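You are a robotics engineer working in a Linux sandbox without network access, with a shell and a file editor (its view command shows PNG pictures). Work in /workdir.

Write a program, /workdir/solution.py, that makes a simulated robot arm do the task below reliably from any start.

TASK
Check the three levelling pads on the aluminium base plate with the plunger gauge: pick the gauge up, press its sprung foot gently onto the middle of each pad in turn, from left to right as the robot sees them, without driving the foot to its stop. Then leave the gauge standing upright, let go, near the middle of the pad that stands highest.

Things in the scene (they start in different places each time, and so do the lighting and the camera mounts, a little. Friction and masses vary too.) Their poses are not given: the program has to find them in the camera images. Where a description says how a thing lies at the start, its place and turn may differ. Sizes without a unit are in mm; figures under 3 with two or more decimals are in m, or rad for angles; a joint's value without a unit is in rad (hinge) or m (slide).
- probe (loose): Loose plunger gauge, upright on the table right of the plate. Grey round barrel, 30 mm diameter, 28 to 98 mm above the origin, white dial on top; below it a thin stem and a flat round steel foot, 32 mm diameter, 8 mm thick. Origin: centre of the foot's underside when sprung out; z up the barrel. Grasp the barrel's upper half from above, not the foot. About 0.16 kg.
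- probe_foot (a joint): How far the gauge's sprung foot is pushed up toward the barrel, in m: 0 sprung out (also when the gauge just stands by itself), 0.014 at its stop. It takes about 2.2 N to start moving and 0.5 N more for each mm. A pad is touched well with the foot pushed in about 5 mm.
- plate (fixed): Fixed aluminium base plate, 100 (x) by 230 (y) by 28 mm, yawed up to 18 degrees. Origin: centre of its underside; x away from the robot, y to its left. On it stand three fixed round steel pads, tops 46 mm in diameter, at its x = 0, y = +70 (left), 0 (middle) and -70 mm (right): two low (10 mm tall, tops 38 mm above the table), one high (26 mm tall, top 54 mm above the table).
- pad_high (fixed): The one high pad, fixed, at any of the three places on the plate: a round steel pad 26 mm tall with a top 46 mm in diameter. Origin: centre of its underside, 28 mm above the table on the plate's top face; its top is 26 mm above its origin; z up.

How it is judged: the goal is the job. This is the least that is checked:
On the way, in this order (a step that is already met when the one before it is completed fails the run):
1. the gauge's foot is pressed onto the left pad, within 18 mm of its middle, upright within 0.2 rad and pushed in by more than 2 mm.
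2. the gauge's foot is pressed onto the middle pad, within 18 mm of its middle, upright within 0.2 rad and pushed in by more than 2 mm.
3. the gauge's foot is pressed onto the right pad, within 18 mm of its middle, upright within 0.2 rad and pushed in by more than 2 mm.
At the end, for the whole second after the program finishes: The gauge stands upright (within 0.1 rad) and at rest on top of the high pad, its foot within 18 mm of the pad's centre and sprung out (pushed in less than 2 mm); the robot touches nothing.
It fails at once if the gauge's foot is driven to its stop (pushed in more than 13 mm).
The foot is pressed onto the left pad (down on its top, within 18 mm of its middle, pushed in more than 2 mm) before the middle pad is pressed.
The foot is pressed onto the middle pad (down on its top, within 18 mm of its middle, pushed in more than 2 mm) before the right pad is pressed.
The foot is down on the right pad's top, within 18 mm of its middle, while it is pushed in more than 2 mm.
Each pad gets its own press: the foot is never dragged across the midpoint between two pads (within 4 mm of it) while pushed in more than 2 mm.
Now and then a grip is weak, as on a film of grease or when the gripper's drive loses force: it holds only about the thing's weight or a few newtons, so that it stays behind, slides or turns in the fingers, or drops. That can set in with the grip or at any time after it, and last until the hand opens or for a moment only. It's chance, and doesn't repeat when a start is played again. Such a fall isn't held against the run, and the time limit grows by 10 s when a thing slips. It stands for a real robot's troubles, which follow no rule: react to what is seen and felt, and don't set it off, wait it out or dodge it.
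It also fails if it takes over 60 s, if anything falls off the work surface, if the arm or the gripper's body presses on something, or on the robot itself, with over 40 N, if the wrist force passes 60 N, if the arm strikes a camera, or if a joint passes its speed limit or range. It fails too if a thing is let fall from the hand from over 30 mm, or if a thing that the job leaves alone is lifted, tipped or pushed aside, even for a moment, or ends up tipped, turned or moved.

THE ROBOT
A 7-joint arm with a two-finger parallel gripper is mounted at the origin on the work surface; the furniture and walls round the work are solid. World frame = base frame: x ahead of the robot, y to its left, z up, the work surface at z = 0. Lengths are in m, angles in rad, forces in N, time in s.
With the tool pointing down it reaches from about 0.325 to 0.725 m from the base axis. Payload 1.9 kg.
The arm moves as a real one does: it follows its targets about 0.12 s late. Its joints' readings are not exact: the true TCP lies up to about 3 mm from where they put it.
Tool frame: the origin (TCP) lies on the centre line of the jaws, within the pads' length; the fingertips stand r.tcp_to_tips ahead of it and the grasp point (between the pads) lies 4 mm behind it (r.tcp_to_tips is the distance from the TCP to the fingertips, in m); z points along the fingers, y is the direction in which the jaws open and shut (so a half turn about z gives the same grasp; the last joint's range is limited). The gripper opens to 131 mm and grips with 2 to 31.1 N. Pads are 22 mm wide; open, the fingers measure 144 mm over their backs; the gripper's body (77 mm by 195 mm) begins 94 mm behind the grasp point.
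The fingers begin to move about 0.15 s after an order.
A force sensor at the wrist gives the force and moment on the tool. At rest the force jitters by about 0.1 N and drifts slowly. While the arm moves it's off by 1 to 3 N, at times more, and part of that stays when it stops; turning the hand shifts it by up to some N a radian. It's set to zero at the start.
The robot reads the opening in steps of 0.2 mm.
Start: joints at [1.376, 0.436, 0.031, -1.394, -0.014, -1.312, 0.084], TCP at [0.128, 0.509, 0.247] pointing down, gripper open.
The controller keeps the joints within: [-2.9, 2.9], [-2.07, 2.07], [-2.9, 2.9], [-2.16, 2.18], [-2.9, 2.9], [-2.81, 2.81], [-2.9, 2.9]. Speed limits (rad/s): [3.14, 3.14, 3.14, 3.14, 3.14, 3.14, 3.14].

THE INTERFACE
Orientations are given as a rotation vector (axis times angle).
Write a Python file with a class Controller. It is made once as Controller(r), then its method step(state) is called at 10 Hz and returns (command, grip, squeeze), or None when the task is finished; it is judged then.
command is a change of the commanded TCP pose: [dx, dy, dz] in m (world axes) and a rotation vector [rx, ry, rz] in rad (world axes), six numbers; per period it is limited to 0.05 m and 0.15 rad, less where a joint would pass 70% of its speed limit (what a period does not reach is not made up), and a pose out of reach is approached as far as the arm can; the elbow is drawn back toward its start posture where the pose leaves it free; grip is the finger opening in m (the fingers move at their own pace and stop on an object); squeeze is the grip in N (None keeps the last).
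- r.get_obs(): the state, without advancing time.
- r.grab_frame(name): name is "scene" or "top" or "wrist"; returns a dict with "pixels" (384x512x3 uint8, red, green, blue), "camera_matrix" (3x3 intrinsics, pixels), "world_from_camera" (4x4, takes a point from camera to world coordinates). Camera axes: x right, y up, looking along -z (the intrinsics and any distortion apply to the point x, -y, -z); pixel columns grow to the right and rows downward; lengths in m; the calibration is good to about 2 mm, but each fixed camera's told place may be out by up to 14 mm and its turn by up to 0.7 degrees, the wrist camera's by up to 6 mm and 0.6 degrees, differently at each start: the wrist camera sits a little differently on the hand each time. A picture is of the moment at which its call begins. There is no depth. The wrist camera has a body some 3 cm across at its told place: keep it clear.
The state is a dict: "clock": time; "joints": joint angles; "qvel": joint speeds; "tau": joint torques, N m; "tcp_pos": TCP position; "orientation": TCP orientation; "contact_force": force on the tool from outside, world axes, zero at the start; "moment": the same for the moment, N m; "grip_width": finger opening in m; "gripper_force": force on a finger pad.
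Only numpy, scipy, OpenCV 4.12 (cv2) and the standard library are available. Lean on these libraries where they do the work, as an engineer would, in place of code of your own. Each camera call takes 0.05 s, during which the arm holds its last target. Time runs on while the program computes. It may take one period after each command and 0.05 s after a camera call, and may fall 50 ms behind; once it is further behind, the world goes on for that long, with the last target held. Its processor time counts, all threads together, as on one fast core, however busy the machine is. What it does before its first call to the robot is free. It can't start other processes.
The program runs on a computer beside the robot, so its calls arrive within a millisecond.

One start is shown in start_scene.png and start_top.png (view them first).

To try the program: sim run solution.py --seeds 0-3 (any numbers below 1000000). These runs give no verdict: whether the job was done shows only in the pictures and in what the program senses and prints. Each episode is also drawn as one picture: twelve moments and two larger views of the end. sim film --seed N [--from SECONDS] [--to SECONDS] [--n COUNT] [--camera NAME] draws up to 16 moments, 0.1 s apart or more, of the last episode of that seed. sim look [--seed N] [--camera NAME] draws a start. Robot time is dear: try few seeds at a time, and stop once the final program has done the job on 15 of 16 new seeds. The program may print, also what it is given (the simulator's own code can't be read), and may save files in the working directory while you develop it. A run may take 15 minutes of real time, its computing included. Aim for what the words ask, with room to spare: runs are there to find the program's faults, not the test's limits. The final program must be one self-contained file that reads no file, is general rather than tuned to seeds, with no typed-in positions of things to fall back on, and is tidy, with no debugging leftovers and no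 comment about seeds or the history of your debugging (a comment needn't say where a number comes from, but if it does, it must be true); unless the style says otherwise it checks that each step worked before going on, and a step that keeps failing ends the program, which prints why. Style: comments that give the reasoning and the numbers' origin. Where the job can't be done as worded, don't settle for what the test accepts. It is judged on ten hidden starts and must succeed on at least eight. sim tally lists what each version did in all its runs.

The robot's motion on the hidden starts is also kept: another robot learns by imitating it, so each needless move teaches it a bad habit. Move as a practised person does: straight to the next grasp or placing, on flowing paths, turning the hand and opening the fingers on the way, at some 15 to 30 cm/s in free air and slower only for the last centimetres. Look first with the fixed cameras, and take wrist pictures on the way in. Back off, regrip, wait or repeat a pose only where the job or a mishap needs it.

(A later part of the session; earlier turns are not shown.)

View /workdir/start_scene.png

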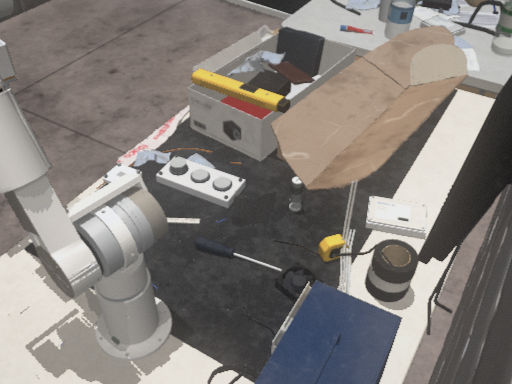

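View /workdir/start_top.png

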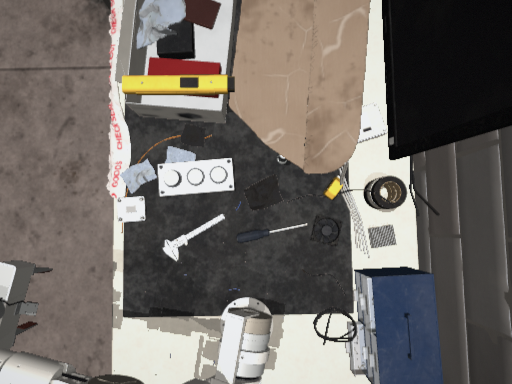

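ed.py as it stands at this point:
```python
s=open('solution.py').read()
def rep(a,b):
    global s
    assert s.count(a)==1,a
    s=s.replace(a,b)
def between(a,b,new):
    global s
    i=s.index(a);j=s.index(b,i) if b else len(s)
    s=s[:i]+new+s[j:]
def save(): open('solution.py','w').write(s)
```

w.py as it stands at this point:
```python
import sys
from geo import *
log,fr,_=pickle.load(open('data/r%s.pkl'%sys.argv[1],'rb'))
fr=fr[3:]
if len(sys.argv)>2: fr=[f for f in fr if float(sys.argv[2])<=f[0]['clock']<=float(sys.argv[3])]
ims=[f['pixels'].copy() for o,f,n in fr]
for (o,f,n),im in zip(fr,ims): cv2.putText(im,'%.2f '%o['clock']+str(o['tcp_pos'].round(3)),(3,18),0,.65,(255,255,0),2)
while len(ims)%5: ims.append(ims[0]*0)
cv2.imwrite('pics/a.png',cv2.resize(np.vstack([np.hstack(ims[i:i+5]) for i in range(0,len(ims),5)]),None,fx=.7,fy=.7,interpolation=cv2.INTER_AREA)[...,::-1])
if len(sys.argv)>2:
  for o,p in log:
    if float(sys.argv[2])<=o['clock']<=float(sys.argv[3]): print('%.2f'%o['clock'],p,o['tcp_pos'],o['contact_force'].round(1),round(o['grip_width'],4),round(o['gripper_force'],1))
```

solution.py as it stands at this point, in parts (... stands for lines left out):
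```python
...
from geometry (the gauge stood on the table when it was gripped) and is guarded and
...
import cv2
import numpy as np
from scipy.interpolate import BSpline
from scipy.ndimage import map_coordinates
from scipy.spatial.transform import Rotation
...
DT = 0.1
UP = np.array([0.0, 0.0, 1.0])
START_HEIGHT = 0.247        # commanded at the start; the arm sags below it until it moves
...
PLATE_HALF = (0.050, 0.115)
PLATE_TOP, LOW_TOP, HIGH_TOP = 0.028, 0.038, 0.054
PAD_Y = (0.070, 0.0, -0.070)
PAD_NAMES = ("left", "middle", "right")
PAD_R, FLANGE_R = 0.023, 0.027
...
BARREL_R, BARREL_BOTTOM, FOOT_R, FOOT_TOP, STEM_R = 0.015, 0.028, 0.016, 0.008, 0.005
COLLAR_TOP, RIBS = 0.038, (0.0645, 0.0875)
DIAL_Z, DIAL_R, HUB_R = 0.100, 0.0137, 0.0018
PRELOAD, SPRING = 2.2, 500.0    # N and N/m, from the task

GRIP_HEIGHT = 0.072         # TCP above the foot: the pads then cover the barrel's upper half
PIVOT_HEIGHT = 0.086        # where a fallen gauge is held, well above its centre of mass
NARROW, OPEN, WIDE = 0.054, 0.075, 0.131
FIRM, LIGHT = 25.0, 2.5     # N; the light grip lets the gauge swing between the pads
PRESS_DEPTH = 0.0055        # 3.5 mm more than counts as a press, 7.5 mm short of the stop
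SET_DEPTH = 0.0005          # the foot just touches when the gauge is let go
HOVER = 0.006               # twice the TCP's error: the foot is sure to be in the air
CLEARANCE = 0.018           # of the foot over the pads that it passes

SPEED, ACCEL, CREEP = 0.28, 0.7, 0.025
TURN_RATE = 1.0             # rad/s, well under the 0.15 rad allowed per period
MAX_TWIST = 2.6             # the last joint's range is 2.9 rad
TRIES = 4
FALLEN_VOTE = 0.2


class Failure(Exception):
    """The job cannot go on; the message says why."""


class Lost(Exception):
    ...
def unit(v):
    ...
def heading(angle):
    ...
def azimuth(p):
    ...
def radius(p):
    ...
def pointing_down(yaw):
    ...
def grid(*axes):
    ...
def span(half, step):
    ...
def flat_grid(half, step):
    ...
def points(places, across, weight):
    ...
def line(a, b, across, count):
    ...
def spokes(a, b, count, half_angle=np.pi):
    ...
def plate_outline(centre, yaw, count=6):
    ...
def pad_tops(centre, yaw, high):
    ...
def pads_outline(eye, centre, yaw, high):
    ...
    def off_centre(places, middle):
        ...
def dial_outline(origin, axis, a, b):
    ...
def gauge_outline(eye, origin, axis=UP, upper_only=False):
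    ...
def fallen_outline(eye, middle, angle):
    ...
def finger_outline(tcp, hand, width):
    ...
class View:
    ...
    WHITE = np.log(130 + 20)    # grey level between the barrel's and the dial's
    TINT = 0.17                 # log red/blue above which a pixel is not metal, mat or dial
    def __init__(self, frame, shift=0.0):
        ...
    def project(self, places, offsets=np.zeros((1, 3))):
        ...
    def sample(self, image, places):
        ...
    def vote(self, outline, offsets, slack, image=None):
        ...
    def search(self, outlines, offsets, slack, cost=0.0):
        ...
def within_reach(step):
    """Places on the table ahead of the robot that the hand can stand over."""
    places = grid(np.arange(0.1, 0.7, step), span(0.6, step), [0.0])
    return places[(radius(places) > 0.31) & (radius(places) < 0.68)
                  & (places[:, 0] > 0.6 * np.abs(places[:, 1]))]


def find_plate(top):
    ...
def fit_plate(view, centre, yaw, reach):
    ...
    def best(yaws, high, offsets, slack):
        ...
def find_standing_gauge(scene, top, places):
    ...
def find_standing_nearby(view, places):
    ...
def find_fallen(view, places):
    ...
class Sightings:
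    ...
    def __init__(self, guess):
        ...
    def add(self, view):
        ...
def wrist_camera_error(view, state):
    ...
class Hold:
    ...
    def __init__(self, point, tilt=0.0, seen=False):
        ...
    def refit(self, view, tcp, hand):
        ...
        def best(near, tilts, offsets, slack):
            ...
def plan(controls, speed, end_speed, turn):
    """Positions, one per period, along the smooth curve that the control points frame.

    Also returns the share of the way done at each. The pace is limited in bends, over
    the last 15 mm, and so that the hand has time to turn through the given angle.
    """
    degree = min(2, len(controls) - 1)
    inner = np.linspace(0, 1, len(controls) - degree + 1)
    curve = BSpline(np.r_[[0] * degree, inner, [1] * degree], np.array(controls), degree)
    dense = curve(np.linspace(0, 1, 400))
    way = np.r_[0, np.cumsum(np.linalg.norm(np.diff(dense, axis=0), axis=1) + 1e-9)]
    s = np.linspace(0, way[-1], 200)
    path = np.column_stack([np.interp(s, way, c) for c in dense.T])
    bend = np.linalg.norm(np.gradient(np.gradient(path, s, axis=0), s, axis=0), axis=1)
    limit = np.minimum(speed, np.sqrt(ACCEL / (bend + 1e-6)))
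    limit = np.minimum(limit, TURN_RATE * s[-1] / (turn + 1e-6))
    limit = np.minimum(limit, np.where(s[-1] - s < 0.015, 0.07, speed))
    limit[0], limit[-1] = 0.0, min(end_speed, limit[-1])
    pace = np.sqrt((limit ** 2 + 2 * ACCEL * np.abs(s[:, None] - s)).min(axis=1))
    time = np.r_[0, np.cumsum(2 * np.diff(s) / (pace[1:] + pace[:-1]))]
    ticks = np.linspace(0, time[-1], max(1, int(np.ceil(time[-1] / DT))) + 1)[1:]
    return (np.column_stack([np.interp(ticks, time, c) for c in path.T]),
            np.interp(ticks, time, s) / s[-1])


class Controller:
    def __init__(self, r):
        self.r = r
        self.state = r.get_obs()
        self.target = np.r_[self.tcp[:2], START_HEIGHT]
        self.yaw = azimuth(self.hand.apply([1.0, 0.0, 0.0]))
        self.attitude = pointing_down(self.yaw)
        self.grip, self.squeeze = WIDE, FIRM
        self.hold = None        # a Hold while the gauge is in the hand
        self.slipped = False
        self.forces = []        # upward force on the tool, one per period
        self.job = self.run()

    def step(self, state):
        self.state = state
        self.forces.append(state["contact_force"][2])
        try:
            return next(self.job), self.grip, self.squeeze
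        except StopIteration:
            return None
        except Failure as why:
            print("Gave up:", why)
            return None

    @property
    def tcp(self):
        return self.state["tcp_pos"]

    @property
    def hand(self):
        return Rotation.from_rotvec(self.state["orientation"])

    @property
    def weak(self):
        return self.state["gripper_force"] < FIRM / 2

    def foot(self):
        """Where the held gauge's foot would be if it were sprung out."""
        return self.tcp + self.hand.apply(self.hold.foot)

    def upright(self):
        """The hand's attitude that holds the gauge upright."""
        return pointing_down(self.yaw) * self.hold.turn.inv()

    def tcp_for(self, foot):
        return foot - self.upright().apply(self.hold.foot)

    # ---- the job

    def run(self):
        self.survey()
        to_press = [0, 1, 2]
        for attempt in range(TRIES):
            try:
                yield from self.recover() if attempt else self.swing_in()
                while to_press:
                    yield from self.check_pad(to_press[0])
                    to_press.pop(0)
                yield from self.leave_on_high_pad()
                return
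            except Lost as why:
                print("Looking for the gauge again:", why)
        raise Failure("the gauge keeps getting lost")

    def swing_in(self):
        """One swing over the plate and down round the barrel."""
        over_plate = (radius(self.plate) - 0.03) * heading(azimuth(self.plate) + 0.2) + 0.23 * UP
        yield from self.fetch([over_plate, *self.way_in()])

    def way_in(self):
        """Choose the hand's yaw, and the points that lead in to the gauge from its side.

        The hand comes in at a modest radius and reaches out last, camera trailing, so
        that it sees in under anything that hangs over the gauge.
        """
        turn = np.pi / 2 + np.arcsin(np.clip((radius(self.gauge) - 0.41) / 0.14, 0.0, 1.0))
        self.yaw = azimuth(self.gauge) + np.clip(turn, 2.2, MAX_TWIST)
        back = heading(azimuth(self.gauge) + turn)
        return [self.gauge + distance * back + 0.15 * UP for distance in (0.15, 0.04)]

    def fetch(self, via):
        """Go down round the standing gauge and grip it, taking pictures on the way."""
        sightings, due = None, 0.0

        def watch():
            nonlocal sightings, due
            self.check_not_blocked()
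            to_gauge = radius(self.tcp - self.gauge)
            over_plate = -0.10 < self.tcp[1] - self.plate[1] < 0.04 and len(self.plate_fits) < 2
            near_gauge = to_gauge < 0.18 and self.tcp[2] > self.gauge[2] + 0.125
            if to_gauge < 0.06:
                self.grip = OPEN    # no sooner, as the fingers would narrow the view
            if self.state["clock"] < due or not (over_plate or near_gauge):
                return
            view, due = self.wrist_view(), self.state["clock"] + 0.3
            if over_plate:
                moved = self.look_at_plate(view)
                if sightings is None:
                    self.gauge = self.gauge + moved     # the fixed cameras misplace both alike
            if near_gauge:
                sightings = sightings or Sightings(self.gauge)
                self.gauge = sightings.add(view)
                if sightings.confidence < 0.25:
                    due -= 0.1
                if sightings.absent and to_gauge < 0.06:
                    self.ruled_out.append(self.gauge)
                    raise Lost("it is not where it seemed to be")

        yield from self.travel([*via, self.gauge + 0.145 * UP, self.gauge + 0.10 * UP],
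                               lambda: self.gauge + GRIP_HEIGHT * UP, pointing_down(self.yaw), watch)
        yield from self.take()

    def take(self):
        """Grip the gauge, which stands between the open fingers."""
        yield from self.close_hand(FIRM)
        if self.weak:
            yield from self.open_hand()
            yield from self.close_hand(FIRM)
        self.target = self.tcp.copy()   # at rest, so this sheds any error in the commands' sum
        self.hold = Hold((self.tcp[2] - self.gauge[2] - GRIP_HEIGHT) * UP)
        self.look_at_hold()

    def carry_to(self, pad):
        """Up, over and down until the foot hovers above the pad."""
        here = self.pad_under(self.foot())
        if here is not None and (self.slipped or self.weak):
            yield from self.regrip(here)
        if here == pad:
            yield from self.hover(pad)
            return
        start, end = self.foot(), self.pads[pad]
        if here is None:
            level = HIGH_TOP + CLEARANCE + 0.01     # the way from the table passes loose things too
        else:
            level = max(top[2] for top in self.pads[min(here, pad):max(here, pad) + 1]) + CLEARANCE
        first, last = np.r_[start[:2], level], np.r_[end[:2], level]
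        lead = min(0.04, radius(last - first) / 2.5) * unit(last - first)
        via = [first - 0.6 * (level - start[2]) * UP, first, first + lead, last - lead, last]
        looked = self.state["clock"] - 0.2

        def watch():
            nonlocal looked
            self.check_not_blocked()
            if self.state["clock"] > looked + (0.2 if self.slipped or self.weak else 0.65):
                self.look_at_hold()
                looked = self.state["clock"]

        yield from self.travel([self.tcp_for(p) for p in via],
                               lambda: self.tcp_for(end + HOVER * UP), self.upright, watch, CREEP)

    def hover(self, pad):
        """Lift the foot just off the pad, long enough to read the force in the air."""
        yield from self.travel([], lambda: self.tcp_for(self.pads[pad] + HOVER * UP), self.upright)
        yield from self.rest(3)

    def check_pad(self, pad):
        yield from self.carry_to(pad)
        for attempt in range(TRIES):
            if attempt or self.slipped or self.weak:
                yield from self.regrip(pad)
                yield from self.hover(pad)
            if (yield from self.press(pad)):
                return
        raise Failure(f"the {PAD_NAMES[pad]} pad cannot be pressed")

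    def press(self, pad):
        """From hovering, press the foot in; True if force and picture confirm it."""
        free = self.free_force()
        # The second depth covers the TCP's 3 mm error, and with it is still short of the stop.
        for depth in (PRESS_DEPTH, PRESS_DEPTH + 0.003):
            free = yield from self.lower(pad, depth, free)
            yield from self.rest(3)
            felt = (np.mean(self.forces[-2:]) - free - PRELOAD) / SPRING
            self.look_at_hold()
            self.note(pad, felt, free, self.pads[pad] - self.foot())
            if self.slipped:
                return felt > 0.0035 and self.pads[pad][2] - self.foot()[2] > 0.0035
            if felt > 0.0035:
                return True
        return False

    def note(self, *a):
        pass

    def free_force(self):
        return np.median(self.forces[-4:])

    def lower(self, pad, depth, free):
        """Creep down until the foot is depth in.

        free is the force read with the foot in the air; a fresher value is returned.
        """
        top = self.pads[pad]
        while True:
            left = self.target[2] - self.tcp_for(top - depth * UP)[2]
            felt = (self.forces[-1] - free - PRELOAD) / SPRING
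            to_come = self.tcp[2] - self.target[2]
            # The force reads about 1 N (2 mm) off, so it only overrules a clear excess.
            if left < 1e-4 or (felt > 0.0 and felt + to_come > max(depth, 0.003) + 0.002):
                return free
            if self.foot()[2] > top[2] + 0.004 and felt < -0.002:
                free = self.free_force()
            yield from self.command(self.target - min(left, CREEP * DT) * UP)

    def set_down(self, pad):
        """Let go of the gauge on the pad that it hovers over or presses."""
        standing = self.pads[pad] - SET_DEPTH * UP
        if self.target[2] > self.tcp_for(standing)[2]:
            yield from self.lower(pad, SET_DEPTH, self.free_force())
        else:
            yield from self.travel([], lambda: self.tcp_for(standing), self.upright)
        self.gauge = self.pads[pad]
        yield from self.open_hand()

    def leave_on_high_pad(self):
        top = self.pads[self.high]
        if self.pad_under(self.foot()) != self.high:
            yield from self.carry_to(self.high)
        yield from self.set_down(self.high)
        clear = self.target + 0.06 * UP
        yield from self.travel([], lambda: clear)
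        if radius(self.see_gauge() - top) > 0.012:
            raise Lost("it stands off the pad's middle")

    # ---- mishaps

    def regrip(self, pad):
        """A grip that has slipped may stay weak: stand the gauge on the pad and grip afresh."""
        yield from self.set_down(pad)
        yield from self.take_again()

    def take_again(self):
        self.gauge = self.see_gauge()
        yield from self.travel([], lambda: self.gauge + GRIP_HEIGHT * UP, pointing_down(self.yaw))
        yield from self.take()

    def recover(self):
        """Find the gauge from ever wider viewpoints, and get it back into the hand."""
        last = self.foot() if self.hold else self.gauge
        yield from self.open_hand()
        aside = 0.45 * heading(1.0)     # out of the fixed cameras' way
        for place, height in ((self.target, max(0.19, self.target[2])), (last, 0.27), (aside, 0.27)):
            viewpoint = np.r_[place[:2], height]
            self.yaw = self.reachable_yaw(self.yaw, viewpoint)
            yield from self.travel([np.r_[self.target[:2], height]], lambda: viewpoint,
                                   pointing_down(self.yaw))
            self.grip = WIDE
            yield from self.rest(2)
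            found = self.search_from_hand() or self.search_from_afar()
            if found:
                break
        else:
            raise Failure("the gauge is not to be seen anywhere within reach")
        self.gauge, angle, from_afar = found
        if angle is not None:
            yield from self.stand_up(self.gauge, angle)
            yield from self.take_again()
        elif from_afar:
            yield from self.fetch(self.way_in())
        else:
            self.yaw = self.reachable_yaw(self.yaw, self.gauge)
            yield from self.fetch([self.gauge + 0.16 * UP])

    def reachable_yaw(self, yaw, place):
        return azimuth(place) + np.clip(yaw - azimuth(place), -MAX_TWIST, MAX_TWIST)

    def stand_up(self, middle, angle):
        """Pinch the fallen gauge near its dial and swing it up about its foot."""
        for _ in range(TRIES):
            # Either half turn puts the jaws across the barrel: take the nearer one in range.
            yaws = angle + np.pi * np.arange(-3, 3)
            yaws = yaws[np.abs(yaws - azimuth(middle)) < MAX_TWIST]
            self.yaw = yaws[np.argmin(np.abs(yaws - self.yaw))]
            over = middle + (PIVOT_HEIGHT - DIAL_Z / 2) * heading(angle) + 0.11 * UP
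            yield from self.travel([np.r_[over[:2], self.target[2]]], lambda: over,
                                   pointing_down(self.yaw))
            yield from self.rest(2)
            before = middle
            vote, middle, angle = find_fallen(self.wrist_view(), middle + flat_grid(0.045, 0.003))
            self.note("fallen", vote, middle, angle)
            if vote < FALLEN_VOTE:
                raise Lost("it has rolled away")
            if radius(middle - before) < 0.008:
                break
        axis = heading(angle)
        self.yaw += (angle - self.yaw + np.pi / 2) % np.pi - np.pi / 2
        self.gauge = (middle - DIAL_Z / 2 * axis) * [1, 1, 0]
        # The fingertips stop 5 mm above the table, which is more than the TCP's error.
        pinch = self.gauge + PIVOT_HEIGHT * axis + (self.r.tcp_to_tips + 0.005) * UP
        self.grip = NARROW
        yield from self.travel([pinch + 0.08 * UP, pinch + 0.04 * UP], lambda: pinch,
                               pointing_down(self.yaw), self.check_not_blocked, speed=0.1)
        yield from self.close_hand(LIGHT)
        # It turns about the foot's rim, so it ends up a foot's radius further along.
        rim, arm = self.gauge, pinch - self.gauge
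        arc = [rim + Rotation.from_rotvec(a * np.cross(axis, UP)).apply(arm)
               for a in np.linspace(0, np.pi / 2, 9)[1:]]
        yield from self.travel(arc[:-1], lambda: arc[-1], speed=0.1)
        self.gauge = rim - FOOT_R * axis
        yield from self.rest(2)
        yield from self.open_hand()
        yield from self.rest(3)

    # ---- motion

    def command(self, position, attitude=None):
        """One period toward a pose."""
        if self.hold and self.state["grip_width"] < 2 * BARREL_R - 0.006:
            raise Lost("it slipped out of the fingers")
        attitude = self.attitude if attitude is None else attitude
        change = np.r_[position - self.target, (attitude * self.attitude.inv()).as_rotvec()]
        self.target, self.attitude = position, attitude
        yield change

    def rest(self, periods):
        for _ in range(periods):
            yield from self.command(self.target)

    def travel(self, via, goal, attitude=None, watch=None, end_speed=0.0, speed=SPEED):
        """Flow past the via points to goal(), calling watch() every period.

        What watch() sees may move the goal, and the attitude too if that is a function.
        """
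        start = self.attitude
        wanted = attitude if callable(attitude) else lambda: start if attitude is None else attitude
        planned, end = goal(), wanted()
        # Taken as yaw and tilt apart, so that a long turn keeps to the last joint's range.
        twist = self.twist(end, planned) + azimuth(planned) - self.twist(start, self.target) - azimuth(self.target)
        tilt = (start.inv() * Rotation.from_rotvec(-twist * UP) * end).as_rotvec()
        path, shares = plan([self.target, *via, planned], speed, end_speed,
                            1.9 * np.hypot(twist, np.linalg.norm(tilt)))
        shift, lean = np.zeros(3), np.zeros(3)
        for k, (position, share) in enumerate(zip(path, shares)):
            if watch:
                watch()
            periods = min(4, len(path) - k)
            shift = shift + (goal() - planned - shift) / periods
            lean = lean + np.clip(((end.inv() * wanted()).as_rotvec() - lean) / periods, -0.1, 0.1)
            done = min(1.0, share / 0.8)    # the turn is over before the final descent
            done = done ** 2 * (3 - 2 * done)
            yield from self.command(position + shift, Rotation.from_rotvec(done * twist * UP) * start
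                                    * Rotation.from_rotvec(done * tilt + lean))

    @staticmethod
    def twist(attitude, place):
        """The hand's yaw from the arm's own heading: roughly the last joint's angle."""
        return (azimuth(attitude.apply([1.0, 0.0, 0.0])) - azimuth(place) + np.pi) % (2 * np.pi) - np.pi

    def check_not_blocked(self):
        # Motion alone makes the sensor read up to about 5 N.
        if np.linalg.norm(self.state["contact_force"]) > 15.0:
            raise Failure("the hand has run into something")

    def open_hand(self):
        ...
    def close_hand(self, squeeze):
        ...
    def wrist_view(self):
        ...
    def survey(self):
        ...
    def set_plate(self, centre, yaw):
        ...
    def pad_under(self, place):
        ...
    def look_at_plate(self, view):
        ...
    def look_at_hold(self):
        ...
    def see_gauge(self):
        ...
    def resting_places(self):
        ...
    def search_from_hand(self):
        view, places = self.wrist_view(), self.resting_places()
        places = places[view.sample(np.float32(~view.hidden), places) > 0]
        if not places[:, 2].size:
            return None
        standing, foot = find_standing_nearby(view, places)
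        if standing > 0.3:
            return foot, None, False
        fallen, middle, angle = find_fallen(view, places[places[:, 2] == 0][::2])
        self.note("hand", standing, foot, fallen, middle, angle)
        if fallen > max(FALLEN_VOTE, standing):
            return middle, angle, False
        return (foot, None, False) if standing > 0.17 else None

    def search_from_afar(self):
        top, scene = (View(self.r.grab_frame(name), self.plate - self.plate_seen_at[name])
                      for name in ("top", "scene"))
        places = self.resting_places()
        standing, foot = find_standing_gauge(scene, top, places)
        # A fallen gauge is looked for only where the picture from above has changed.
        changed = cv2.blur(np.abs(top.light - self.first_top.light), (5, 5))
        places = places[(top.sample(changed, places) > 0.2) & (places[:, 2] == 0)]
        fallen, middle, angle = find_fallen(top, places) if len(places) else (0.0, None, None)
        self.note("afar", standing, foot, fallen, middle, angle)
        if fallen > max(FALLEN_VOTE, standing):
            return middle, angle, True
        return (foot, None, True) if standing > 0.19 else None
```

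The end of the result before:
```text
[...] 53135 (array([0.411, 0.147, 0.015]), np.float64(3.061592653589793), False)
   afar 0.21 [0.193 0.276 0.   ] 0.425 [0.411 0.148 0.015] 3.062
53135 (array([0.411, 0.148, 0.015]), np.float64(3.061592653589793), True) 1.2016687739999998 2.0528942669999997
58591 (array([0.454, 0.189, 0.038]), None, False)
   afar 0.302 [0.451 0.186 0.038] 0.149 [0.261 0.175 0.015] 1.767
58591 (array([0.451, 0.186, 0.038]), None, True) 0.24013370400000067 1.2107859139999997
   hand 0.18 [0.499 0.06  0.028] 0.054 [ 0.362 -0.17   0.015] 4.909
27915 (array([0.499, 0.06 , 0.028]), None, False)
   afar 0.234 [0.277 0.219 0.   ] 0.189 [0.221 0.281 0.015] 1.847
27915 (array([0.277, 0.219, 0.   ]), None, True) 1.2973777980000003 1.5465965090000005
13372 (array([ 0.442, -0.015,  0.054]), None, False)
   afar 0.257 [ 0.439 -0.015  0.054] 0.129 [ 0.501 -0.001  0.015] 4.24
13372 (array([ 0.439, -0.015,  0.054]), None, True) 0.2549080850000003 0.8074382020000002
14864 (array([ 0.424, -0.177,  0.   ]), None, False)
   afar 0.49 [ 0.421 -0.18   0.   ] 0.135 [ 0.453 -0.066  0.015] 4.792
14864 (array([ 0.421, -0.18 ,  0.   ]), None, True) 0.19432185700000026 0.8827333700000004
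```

```bash
cd /workdir; python3 - <<'E'
from ed import *
rep('''        for place, height in ((self.target, max(0.19, self.target[2])), (last, 0.27), (aside, 0.27)):
''','''        # While the arm is in the fixed cameras' way, its own parts can pass for the gauge.
        for place, height, enough in ((self.target, max(0.19, self.target[2]), 0.3),
                                      (last, 0.27, 0.3), (aside, 0.27, 0.15)):
''')
rep("or self.search_from_afar()","or self.search_from_afar(enough)")
rep("def search_from_afar(self):","def search_from_afar(self, enough):")
rep("if standing > 0.19 else","if standing > enough else")
rep("if standing > 0.17 else","if standing > 0.23 else")
rep("FALLEN_VOTE = 0.2","FALLEN_VOTE = 0.22")
rep("0.6 * np.abs(places[:, 1])","0.8 * np.abs(places[:, 1])")
rep('''        fallen, middle, angle = find_fallen(view, places[places[:, 2] == 0][::2])
''','''        fallen, middle, angle = find_fallen(view, places[::2])
''')
rep("if not places[:, 2].size:","if not len(places):")
rep("heading(1.0) ","heading(1.2) ")
save()
E
cat > hook.py <<'E'
_B2=Controller
class Controller(_B2):
    def step(s,st):
        out=super().step(st)
        if out is None: return None
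        if not hasattr(s,'k'): s.k=int(abs(s._fr[0][1]['world_from_camera'][0,3])*1e7)%3;s.t=None
        if s.hold and s.t is None and (s.tcp[2]>.14 and s.tcp[1]>[s.gauge[1]+.02,s.plate[1]-.15,s.plate[1]+.06][s.k]): s.t=st['clock'];print('drop',s.k,s.t,s.tcp)
        if s.t and st['clock']<s.t+.25: return out[0],.04,25
        return out
E
cat solution.py dev_tail.py hook.py > dev2.py; sim run dev2.py --seeds 2,4,8 | grep -v "plate \["
```

```text
seed 2: ran (31.88 s, 1.03 s of it while the program computed)
  peaks (forces smoothed over 0.04 s; joint_speed as a share of its limit): {'wrist_N': 3.6, 'joint_speed': 0.29}
  printed:
       gauge 0.19 0.19 [ 0.3905 -0.1875  0.    ] [6. 7.]
       gauge 0.57 0.57 [ 0.3895 -0.1875  0.    ] [5. 7.]
       gauge 0.90 0.90 [ 0.3895 -0.1875  0.    ] [5. 7.]
       hold 0.35 [ 0.5  1.  -0.7] 0.00
    drop 1 6.925 [0.4776 0.0712 0.1535]
       hold -0.12 [-8.   1.  -5.7] 0.12
       hold -0.07 [-11.    2.   23.3] 0.30
    Looking for the gauge again: it slipped out of the fingers
    8.9 hand 0.179 [0.535 0.234 0.028] 0.2171 [0.411 0.147 0.015] 3.1016
    8.9 afar 0.1603 [0.319 0.093 0.   ] 0.4169 [0.41  0.148 0.015] 3.0616
    slow 8.875 0.856586787
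    13.7 fallen 0.3081 [0.409 0.148 0.015] 3.0616
       gauge 0.37 0.37 [0.4598 0.1427 0.    ] [-15.   0.]
       hold 0.34 [-3.   1.   0.1] -0.00
       hold 0.30 [-3.   1.  -1.9] 0.00
    21.7 0 0.004 -1.3633 [-0.0009  0.0001  0.0046]
       hold 0.31 [-3.   1.  -1.9] 0.00
       hold 0.33 [-3.   1.  -1.9] 0.00
    23.7 1 0.0036 -1.5529 [-0.0007  0.0003  0.0046]
       hold 0.33 [-2.5  1.  -2.9] 0.00
       gauge 0.49 0.49 [0.5261 0.1363 0.038 ] [0. 0.]
       hold 0.36 [-0.   1.   0.1] 0.00
    27.9 2 0.0069 -1.9136 [-0.0006 -0.0004  0.0047]
       gauge 0.48 0.48 [0.5365 0.2065 0.054 ] [0. 1.]
    tag 53135 err [ 4. -1. -2.] high 1
seed 4: ran (18.82 s, 1.57 s of it while the program computed)
  peaks (forces smoothed over 0.04 s; joint_speed as a share of its limit): {'wrist_N': 2.81, 'joint_speed': 0.26}
  printed:
       gauge 0.09 0.09 [ 0.3685 -0.3185  0.    ] [3. 4.]
       gauge 0.24 0.24 [ 0.3675 -0.3185  0.    ] [2. 4.]
       gauge 0.51 0.51 [ 0.3675 -0.3185  0.    ] [2. 4.]
       gauge 0.62 0.62 [ 0.3665 -0.3185  0.    ] [1. 4.]
       hold 0.28 [-0.   0.5 -0.7] 0.00
       hold 0.25 [-0.5  0.5 -0.7] -0.08
    drop 1 8.0333 [0.4441 0.1206 0.1541]
       hold -0.07 [-0.5  0.5  2.3] -0.10
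       hold -0.10 [-0.5  1.5  1.3] -0.08
    Looking for the gauge again: it slipped out of the fingers
    10.0 hand 0.1544 [0.478 0.27  0.028] 0.1842 [0.384 0.278 0.015] 1.4908
    10.0 afar 0.2086 [0.421 0.243 0.028] 0.2977 [0.388 0.281 0.015] 1.4908
    slow 9.9833 0.6165758139999999
    12.0 fallen 0.1775 [0.386 0.279 0.015] 1.4908
    Looking for the gauge again: it has rolled away
    slow 12.0417 0.10032013699999998
    13.3 hand 0.1819 [0.466 0.333 0.028] 0.2242 [0.386 0.282 0.015] 1.4908
    slow 13.2583 0.33463215599999985
    14.7 fallen 0.1937 [0.386 0.279 0.015] 1.4908
    Looking for the gauge again: it has rolled away
    15.9 hand 0.1899 [0.466 0.333 0.028] 0.2234 [0.386 0.282 0.015] 1.4908
    slow 15.8667 0.32239378699999977
    17.2 fallen 0.1946 [0.386 0.279 0.015] 1.4908
    Looking for the gauge again: it has rolled away
    Gave up: the gauge keeps getting lost
    tag 58591 err [-1. -1. -5.] high 0
seed 8: ran (22.17 s, 0.07 s of it while the program computed)
  peaks (forces smoothed over 0.04 s; joint_speed as a share of its limit): {'wrist_N': 3.97, 'joint_speed': 0.32}
  printed:
       gauge 0.11 0.11 [ 0.419 -0.282  0.   ] [2. 2.]
       gauge 0.33 0.33 [ 0.419 -0.281  0.   ] [2. 3.]
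       gauge 0.60 0.60 [ 0.42  -0.281  0.   ] [3. 3.]
       gauge 0.86 0.86 [ 0.42  -0.281  0.   ] [3. 3.]
       hold 0.31 [ 0.5 -0.   0.2] 0.00
    drop 0 6.2167 [ 0.4222 -0.2483  0.1532]
       hold 0.23 [ 0.5 -0.   7.2] -0.00
       hold -0.04 [-2.5 -1.  -9.8] -0.02
       hold -0.07 [ 0.5 -0.   8.2] -0.00
    Looking for the gauge again: it slipped out of the fingers
       gauge 0.44 0.44 [ 0.423 -0.176  0.   ] [-1.  1.]
       gauge 0.76 0.76 [ 0.423 -0.176  0.   ] [-1.  1.]
       gauge 0.98 0.98 [ 0.423 -0.176  0.   ] [-1.  1.]
       gauge 1.20 1.20 [ 0.423 -0.176  0.   ] [-1.  1.]
       gauge 1.35 1.35 [ 0.423 -0.176  0.   ] [-1.  1.]
       hold 0.39 [ 0.5 -0.   0.3] 0.00
       hold 0.34 [0.  0.  2.3] 0.00
       hold 0.35 [ 0.  -0.   2.3] 0.00
    14.1 0 0.0069 -1.8788 [-0.0007 -0.0001  0.005 ]
       hold 0.34 [ 0.  -0.   2.3] 0.00
       hold 0.34 [0.  0.  2.3] 0.00
    16.1 1 0.0064 -1.6026 [-0.0007  0.0001  0.005 ]
    18.2 2 0.0055 -1.0645 [-0.0007  0.0001  0.005 ]
       gauge 0.38 0.38 [0.455 0.08  0.054] [1. 0.]
    tag 14864 err [1. 1. 1.] high 1
seed 2 drawn, picture: /workdir/pics/film_52_2.png
seed 4 drawn, picture: /workdir/pics/film_52_4.png
seed 8 drawn, picture: /workdir/pics/film_52_8.png
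3 run
```

```bash
cd /workdir; python3 w.py 58591 6 13 >/dev/null; cp pics/a.png pics/b.png; python3 w.py 53135 13 26.5| awk 'NR%2' | head -50; sim film --seed 2 --from 14 --to 19.5 --n 12 --camera wrist
```

View /workdir/pics/b.png

View /workdir/pics/a.png

```text
13.02 [0.3784 0.153  0.1448] [0.385  0.1564 0.155 ] [-0.1  0.   0.2] 0.131 0.0
13.22 [0.3749 0.1513 0.134 ] [0.379  0.1533 0.1455] [-0.3 -0.7 -0.2] 0.131 0.0
13.42 [0.3741 0.1509 0.125 ] [0.3756 0.1515 0.1351] [-0.5 -0.7  0.1] 0.131 0.0
13.62 [0.3741 0.1509 0.125 ] [0.3742 0.1508 0.126 ] [ 0.1 -0.8  0.2] 0.131 0.0
13.93 [0.3738 0.1509 0.1134] [0.3746 0.1509 0.1247] [ 0.6 -0.1  0. ] 0.131 0.0
14.13 [0.3733 0.1509 0.0947] [0.3744 0.1509 0.1144] [0.6 0.4 1. ] 0.1078 0.0
14.33 [0.3731 0.1509 0.076 ] [0.3736 0.1508 0.0954] [ 0.5  0.8 -0.5] 0.0651 0.0
14.53 [0.3731 0.1509 0.0573] [0.3734 0.1509 0.0767] [-1.1 -0.7 -1.2] 0.0542 0.0
14.73 [0.3731 0.1509 0.0385] [0.3734 0.1509 0.058 ] [-0.2 -0.   0.7] 0.054 0.0
14.93 [0.3731 0.1509 0.0226] [0.3734 0.151  0.0393] [-1.3 -0.2 -0.3] 0.054 0.0
15.13 [0.3731 0.1509 0.013 ] [0.3734 0.1509 0.0233] [-0.4  0.   1. ] 0.054 0.0
15.33 [0.3731 0.1509 0.013 ] [0.3731 0.1508 0.0138] [-0.3  0.3  0.2] 0.054 0.0
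15.53 [0.3731 0.1509 0.013 ] [0.3734 0.1511 0.0134] [-0.5  0.8 -0. ] 0.0307 0.1
15.73 [0.3764 0.1506 0.0248] [0.3734 0.151  0.0134] [0.5 0.1 0.1] 0.03 2.5
15.93 [0.3837 0.15   0.0426] [0.3755 0.1503 0.0239] [ 0.9  0.4 -0.6] 0.0298 2.5
16.13 [0.395  0.1491 0.0583] [0.3837 0.1503 0.0423] [-1.2  0.  -1.7] 0.0298 2.5
16.33 [0.4095 0.148  0.071 ] [0.3947 0.1492 0.0579] [-0.1  0.2  0.1] 0.0298 2.5
16.53 [0.4265 0.1466 0.0802] [0.4083 0.1476 0.0705] [-2.7 -1.   0.7] 0.0298 2.5
16.73 [0.445  0.1451 0.0854] [0.4269 0.1466 0.0808] [-2.5 -1.   1.4] 0.0298 2.5
16.93 [0.4618 0.1438 0.0863] [0.445  0.145  0.0851] [-0.8 -1.2 -0.5] 0.0298 2.5
17.13 [0.4718 0.143  0.086 ] [0.4612 0.1435 0.0859] [-1.1  0.  -2.2] 0.0298 2.5
17.33 [0.4718 0.143  0.086 ] [0.471  0.1427 0.0857] [-0.3  0.3 -1.3] 0.0298 2.5
17.53 [0.4718 0.143  0.086 ] [0.4714 0.1429 0.0856] [-0.7 -0.1 -1.5] 0.0295 25.0
17.73 [0.4718 0.143  0.086 ] [0.4731 0.143  0.0869] [-0.1 -0.3 -0.2] 0.0527 0.0
17.93 [0.4718 0.143  0.086 ] [0.4723 0.143  0.0865] [-0.4 -0.3  0. ] 0.0745 0.0
18.18 [0.4658 0.1428 0.079 ] [0.4721 0.1429 0.0861] [ 0.5 -0.5  0.4] 0.075 0.0
18.38 [0.4598 0.1427 0.072 ] [0.4664 0.1421 0.0796] [ 0.6 -0.8  0.2] 0.075 0.0
18.58 [0.4598 0.1427 0.072 ] [0.4604 0.1425 0.0732] [-0.2  0.2 -0.3] 0.075 0.0
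18.78 [0.4598 0.1427 0.072 ] [0.46   0.1434 0.0723] [0.1 0.2 0. ] 0.0518 0.0
18.98 [0.4599 0.1431 0.0754] [0.4599 0.1431 0.0721] [-0.4  0.5  0.5] 0.0295 25.0
19.23 [0.4599 0.1431 0.1022] [0.4581 0.142  0.0749] [-0.5 -0.9 -2.2] 0.0295 25.0
19.43 [0.4607 0.1443 0.1407] [0.4593 0.1423 0.1015] [-0.7  0.7 -4.1] 0.0295 25.0
19.68 [0.4698 0.1577 0.154 ] [0.462  0.1435 0.1422] [-0.  -1.3 -1.6] 0.0295 25.0
19.88 [0.4925 0.191  0.1541] [0.4708 0.1571 0.1544] [-2.1 -0.1 -0.8] 0.0295 25.0
20.08 [0.5226 0.2352 0.1541] [0.492  0.189  0.1546] [-1.3 -1.  -1.2] 0.0295 25.0
20.28 [0.5411 0.2625 0.1536] [0.5207 0.2327 0.1532] [ 0.7  0.3 -2.5] 0.0295 25.0
20.53 [0.5488 0.2738 0.1365] [0.5406 0.2605 0.1519] [ 0.7 -0.2 -2.1] 0.0295 25.0
20.73 [0.5499 0.2754 0.1214] [0.5474 0.2726 0.1362] [ 0.4  0.8 -1.6] 0.0295 25.0
20.93 [0.55   0.2755 0.1136] [0.5499 0.2747 0.1223] [ 0.2 -0.4 -1.1] 0.0295 25.0
21.13 [0.55   0.2755 0.1086] [0.5497 0.2756 0.1141] [-0.3 -0.3 -1.7] 0.0295 25.0
21.33 [0.55   0.2755 0.1046] [0.5505 0.2754 0.11  ] [-0.8  0.2  1.9] 0.0295 25.0
21.53 [0.55   0.2755 0.1046] [0.5509 0.2753 0.1063] [-0.  -0.1  2.6] 0.0295 25.0
21.73 [0.5502 0.2755 0.1078] [0.5507 0.2753 0.1054] [ 0.2 -0.   3. ] 0.0295 25.0
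21.98 [0.5509 0.2754 0.1313] [0.5491 0.2747 0.1067] [ 0.8 -1.   0.7] 0.0295 25.0
22.18 [0.5493 0.2656 0.1438] [0.5501 0.2746 0.1285] [0.2 0.4 0.1] 0.0295 25.0
22.43 [0.5439 0.2325 0.1441] [0.5496 0.2641 0.1441] [ 0.3  0.1 -1.1] 0.0295 25.0
22.63 [0.5404 0.2113 0.1422] [0.5441 0.2331 0.1443] [ 0.5 -1.6 -0.4] 0.0295 25.0
22.83 [0.5396 0.2063 0.1321] [0.541  0.2117 0.1427] [-1.1 -0.4 -1.6] 0.0295 25.0
23.03 [0.5396 0.2063 0.1271] [0.5397 0.2065 0.1336] [-0.6 -0.5 -1.5] 0.0295 25.0
23.23 [0.5396 0.2063 0.1221] [0.5396 0.2064 0.1277] [ 0.3 -0.3 -1.1] 0.0295 25.0
picture: /workdir/pics/part_0_2.png
```

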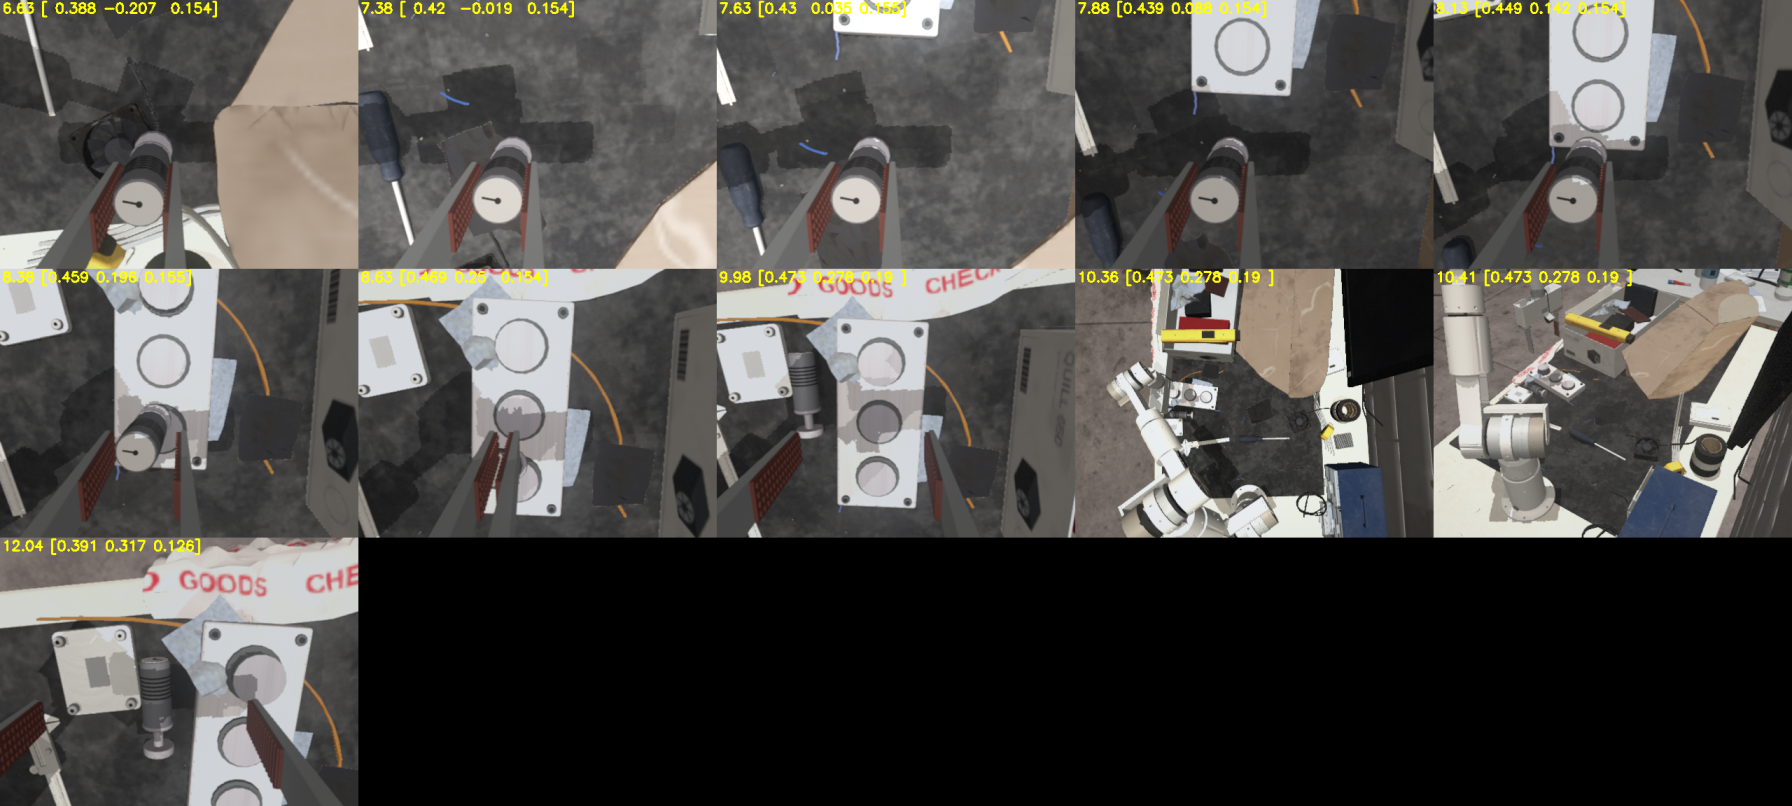

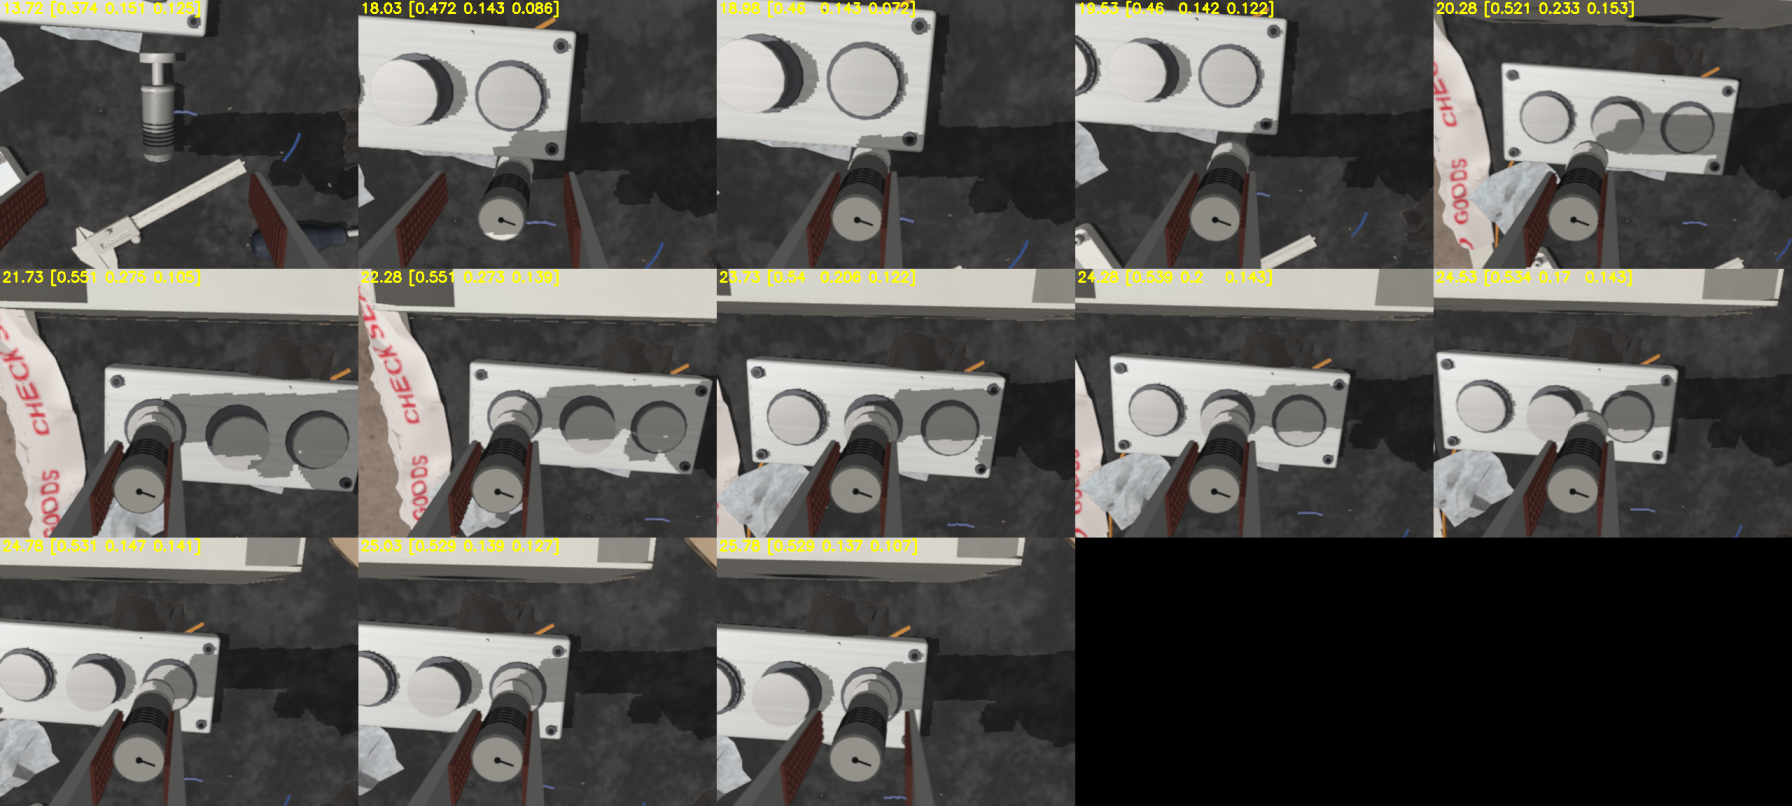

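```bash
cd /workdir; python3 - <<'E'
from ed import *
import ed,re
rep('''            self.note(pad, felt, free, self.pads[pad] - self.foot())
            if self.slipped:
                return felt > 0.0035 and self.pads[pad][2] - self.foot()[2] > 0.0035
            if felt > 0.0035:
                return True
        return False

    def note(self, *a):
        pass
''','''            # A gauge that slid up in the fingers must show its depth in the picture too.
            if felt > SURE_DEPTH and (not self.slipped or top[2] - self.foot()[2] > SURE_DEPTH):
                print(f"{PAD_NAMES[pad]} pad: foot pushed in {1000 * felt:.1f} mm by the force")
                return True
            if self.slipped:
                break
        return False
''')
rep('''        free = self.free_force()
        # The second''','''        top, free = self.pads[pad], self.free_force()
        # The second''')
rep("SET_DEPTH = 0.0005 ","SURE_DEPTH = 0.0035         # the least reading that is taken for a press\nSET_DEPTH = 0.0005 ")
rep('''            self.note("fallen", vote, middle, angle)
            if vote < FALLEN_VOTE:''','''            if vote < FALLEN_VOTE / 2:      # less will do to confirm it than to find it''')
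rep('''        self.note("hand", standing, foot, fallen, middle, angle)
''','')
rep('''        self.note("afar", standing, foot, fallen, middle, angle)
''','')
rep('''        if radius(self.see_gauge() - top) > 0.012:
            raise Lost("it stands off the pad's middle")
''','''        self.gauge = self.see_gauge()
        off = radius(self.gauge - top)
        if off > 0.012:
            raise Lost("it stands off the pad's middle")
        print(f"Gauge left on the {PAD_NAMES[self.high]} pad, {1000 * off:.0f} mm from its middle")
''')
rep('''        start, end = self.foot(), self.pads[pad]
''','''        start, end = self.foot(), self.pads[pad]
        self.yaw = self.reachable_yaw(self.yaw, end)
''')
rep('''        yield from self.set_down(pad)
        yield from self.take_again()
''','''        print(f"The grip has slipped: gripping afresh on the {PAD_NAMES[pad]} pad")
        yield from self.set_down(pad)
        yield from self.take_again()
''')
rep('''        twist = self.twist(end, planned) + azimuth(planned) - self.twist(start, self.target) - azimuth(self.target)
''','''        twist = hand_yaw(end, planned) - hand_yaw(start, self.target)
''')
between("    @staticmethod\n    def twist","    def check_not_blocked","")
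rep('''def plan(''','''def hand_yaw(attitude, place):
    """The hand's yaw at a place, taken within half a turn of the arm's own heading."""
    twist = azimuth(attitude.apply([1.0, 0.0, 0.0])) - azimuth(place)
    return azimuth(place) + (twist + np.pi) % (2 * np.pi) - np.pi


def reachable_yaw(yaw, place):
    return azimuth(place) + np.clip(yaw - azimuth(place), -MAX_TWIST, MAX_TWIST)


def plan(''')
between("    def reachable_yaw(self","    def stand_up","")
ed.s=ed.s.replace("self.reachable_yaw","reachable_yaw")
rep("self.yaw = azimuth(self.hand.apply([1.0, 0.0, 0.0]))","self.yaw = hand_yaw(self.hand, self.tcp)")
save()
E
cat solution.py dev_tail.py > dev.py; sim run dev.py --seeds 9,14,18,22,26,27,30,31 | grep -v "plate \[\|drawn"
```

```text
seed 9: ran (16.7 s, 0.05 s of it while the program computed)
  peaks (forces smoothed over 0.04 s; joint_speed as a share of its limit): {'wrist_N': 3.57, 'joint_speed': 0.34}
  printed:
       gauge 0.16 0.16 [ 0.4465 -0.227   0.    ] [5. 8.]
       gauge 0.33 0.33 [ 0.4465 -0.228   0.    ] [5. 7.]
       gauge 0.23 0.33 [ 0.4465 -0.228   0.    ] [5. 7.]
       hold 0.00 [-2.  -1.  -0.7] 0.00
       hold 0.00 [-2.  -1.  -0.7] 0.00
       hold 0.35 [ 0.   0.5 -0.7] 0.00
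    left pad: foot pushed in 5.0 mm by the force
    middle pad: foot pushed in 5.8 mm by the force
    right pad: foot pushed in 6.6 mm by the force
       gauge 0.13 0.13 [0.4098 0.1602 0.054 ] [-1.  0.]
    Gauge left on the left pad, 1 mm from its middle
    tag 54576 err [ 0. -3.  1.] high 0
seed 14: ran (17.05 s, 0.1 s of it while the program computed)
  peaks (forces smoothed over 0.04 s; joint_speed as a share of its limit): {'wrist_N': 3.45, 'joint_speed': 0.38}
  printed:
       gauge 0.12 0.12 [ 0.5165 -0.1785  0.    ] [4. 8.]
       gauge 0.20 0.20 [ 0.5155 -0.1795  0.    ] [3. 7.]
       gauge 0.18 0.20 [ 0.5165 -0.1785  0.    ] [4. 8.]
       gauge 0.13 0.20 [ 0.5165 -0.1785  0.    ] [4. 8.]
       gauge 0.09 0.20 [ 0.5155 -0.1795  0.    ] [3. 7.]
       hold 0.00 [-8.  -1.  -0.9] -0.00
       hold 0.12 [-1.5  0.  -0.9] 0.00
       hold 0.30 [-0.5  0.5 -0.9] 0.00
    left pad: foot pushed in 5.4 mm by the force
    middle pad: foot pushed in 5.9 mm by the force
    right pad: foot pushed in 6.0 mm by the force
       gauge 0.19 0.19 [0.4815 0.1895 0.054 ] [0. 0.]
    Gauge left on the middle pad, 0 mm from its middle
    tag 13635 err [ 3. -2.  0.] high 1
seed 18: ran (16.0 s, 0.1 s of it while the program computed)
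  peaks (forces smoothed over 0.04 s; joint_speed as a share of its limit): {'wrist_N': 3.6, 'joint_speed': 0.27}
  printed:
       gauge 0.13 0.13 [ 0.4075 -0.2415  0.    ] [7. 4.]
       gauge 0.44 0.44 [ 0.4075 -0.2405  0.    ] [7. 5.]
       gauge 0.74 0.74 [ 0.4075 -0.2405  0.    ] [7. 5.]
       hold 0.34 [ 1.   1.  -0.7] -0.00
       hold 0.30 [0.5 0.5 1.3] 0.02
    left pad: foot pushed in 6.3 mm by the force
    middle pad: foot pushed in 6.0 mm by the force
    right pad: foot pushed in 6.8 mm by the force
       gauge 0.51 0.51 [0.462  0.1734 0.054 ] [-1. -1.]
    Gauge left on the right pad, 1 mm from its middle
    tag 95172 err [ 3. -1.  3.] high 2
seed 22: ran (16.22 s, 0.07 s of it while the program computed)
  peaks (forces smoothed over 0.04 s; joint_speed as a share of its limit): {'wrist_N': 3.84, 'joint_speed': 0.31}
  printed:
       gauge 0.43 0.43 [ 0.41  -0.206  0.   ] [ 2. -1.]
       gauge 0.82 0.82 [ 0.41  -0.206  0.   ] [ 2. -1.]
       hold 0.38 [-0.5 -0.  -0.7] -0.00
    left pad: foot pushed in 6.0 mm by the force
    middle pad: foot pushed in 5.2 mm by the force
    right pad: foot pushed in 6.6 mm by the force
       gauge 0.42 0.42 [0.4755 0.0175 0.054 ] [-1.  0.]
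    Gauge left on the middle pad, 1 mm from its middle
    tag 34098 err [ 2. -2. -2.] high 1
seed 26: ran (15.12 s, 0.07 s of it while the program computed)
  peaks (forces smoothed over 0.04 s; joint_speed as a share of its limit): {'wrist_N': 3.74, 'joint_speed': 0.29}
  printed:
       gauge 0.17 0.17 [ 0.3765 -0.216   0.    ] [-1.  1.]
       gauge 0.45 0.45 [ 0.3765 -0.215   0.    ] [-1.  2.]
       gauge 0.74 0.74 [ 0.3765 -0.214   0.    ] [-1.  3.]
       hold 0.34 [ 1.5  0.5 -0.7] -0.02
    left pad: foot pushed in 6.8 mm by the force
       hold 0.34 [1.  0.5 1.3] 0.00
       hold 0.34 [1.  0.5 1.3] 0.00
    middle pad: foot pushed in 4.7 mm by the force
    right pad: foot pushed in 6.0 mm by the force
       gauge 0.46 0.46 [ 0.507  -0.0071  0.054 ] [ 0. -1.]
    Gauge left on the right pad, 1 mm from its middle
    tag 79639 err [5. 1. 1.] high 2
seed 27: ran (15.92 s, 0.07 s of it while the program computed)
  peaks (forces smoothed over 0.04 s; joint_speed as a share of its limit): {'wrist_N': 3.34, 'joint_speed': 0.36}
  printed:
       gauge 0.17 0.17 [ 0.4795 -0.083   0.    ] [4. 4.]
       gauge 0.47 0.47 [ 0.4785 -0.083   0.    ] [3. 4.]
       gauge 0.85 0.85 [ 0.4785 -0.084   0.    ] [3. 3.]
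       gauge 1.08 1.08 [ 0.4785 -0.084   0.    ] [3. 3.]
       hold 0.36 [-0.5  0.  -0.8] -0.02
    left pad: foot pushed in 7.3 mm by the force
    middle pad: foot pushed in 7.6 mm by the force
    right pad: foot pushed in 5.5 mm by the force
       gauge 0.34 0.34 [0.4991 0.1595 0.054 ] [-1.  0.]
    Gauge left on the left pad, 1 mm from its middle
    tag 79975 err [ 0. -5. -3.] high 0
seed 30: ran (17.54 s, 0.09 s of it while the program computed)
  peaks (forces smoothed over 0.04 s; joint_speed as a share of its limit): {'wrist_N': 3.77, 'joint_speed': 0.28}
  printed:
       gauge 0.12 0.12 [ 0.348  -0.2625  0.    ] [4. 2.]
       gauge 0.32 0.32 [ 0.348  -0.2635  0.    ] [4. 1.]
       gauge 0.63 0.63 [ 0.347  -0.2645  0.    ] [3. 0.]
       gauge 0.94 0.94 [ 0.348  -0.2635  0.    ] [4. 1.]
       hold 0.34 [ 0.   0.  -0.6] 0.00
    left pad: foot pushed in 6.5 mm by the force
    middle pad: foot pushed in 4.9 mm by the force
    right pad: foot pushed in 5.4 mm by the force
       gauge 0.45 0.45 [0.4037 0.2811 0.054 ] [0. 0.]
    Gauge left on the left pad, 0 mm from its middle
    tag 76180 err [ 3. -1. -2.] high 0
seed 31: ran (14.92 s, 0.07 s of it while the program computed)
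  peaks (forces smoothed over 0.04 s; joint_speed as a share of its limit): {'wrist_N': 3.63, 'joint_speed': 0.3}
  printed:
       gauge 0.02 0.02 [ 0.426  -0.1465  0.    ] [0. 6.]
       gauge 0.39 0.39 [ 0.426  -0.1465  0.    ] [0. 6.]
       gauge 0.76 0.76 [ 0.426  -0.1465  0.    ] [0. 6.]
       hold 0.40 [ 0.   0.5 -0.8] 0.00
       hold 0.32 [-0.5  0.5  1.2] 0.00
       hold 0.32 [-0.5  0.5  1.2] 0.00
    left pad: foot pushed in 5.7 mm by the force
       hold 0.33 [-1.   0.5  2.2] -0.00
       hold 0.33 [-0.5  0.5  1.2] 0.00
    middle pad: foot pushed in 5.5 mm by the force
       hold 0.32 [-0.5  0.5  1.2] 0.00
    right pad: foot pushed in 6.4 mm by the force
       gauge 0.48 0.48 [0.5142 0.065  0.054 ] [ 0. -1.]
    Gauge left on the right pad, 1 mm from its middle
    tag 10644 err [-3. -5.  0.] high 2
8 run
```

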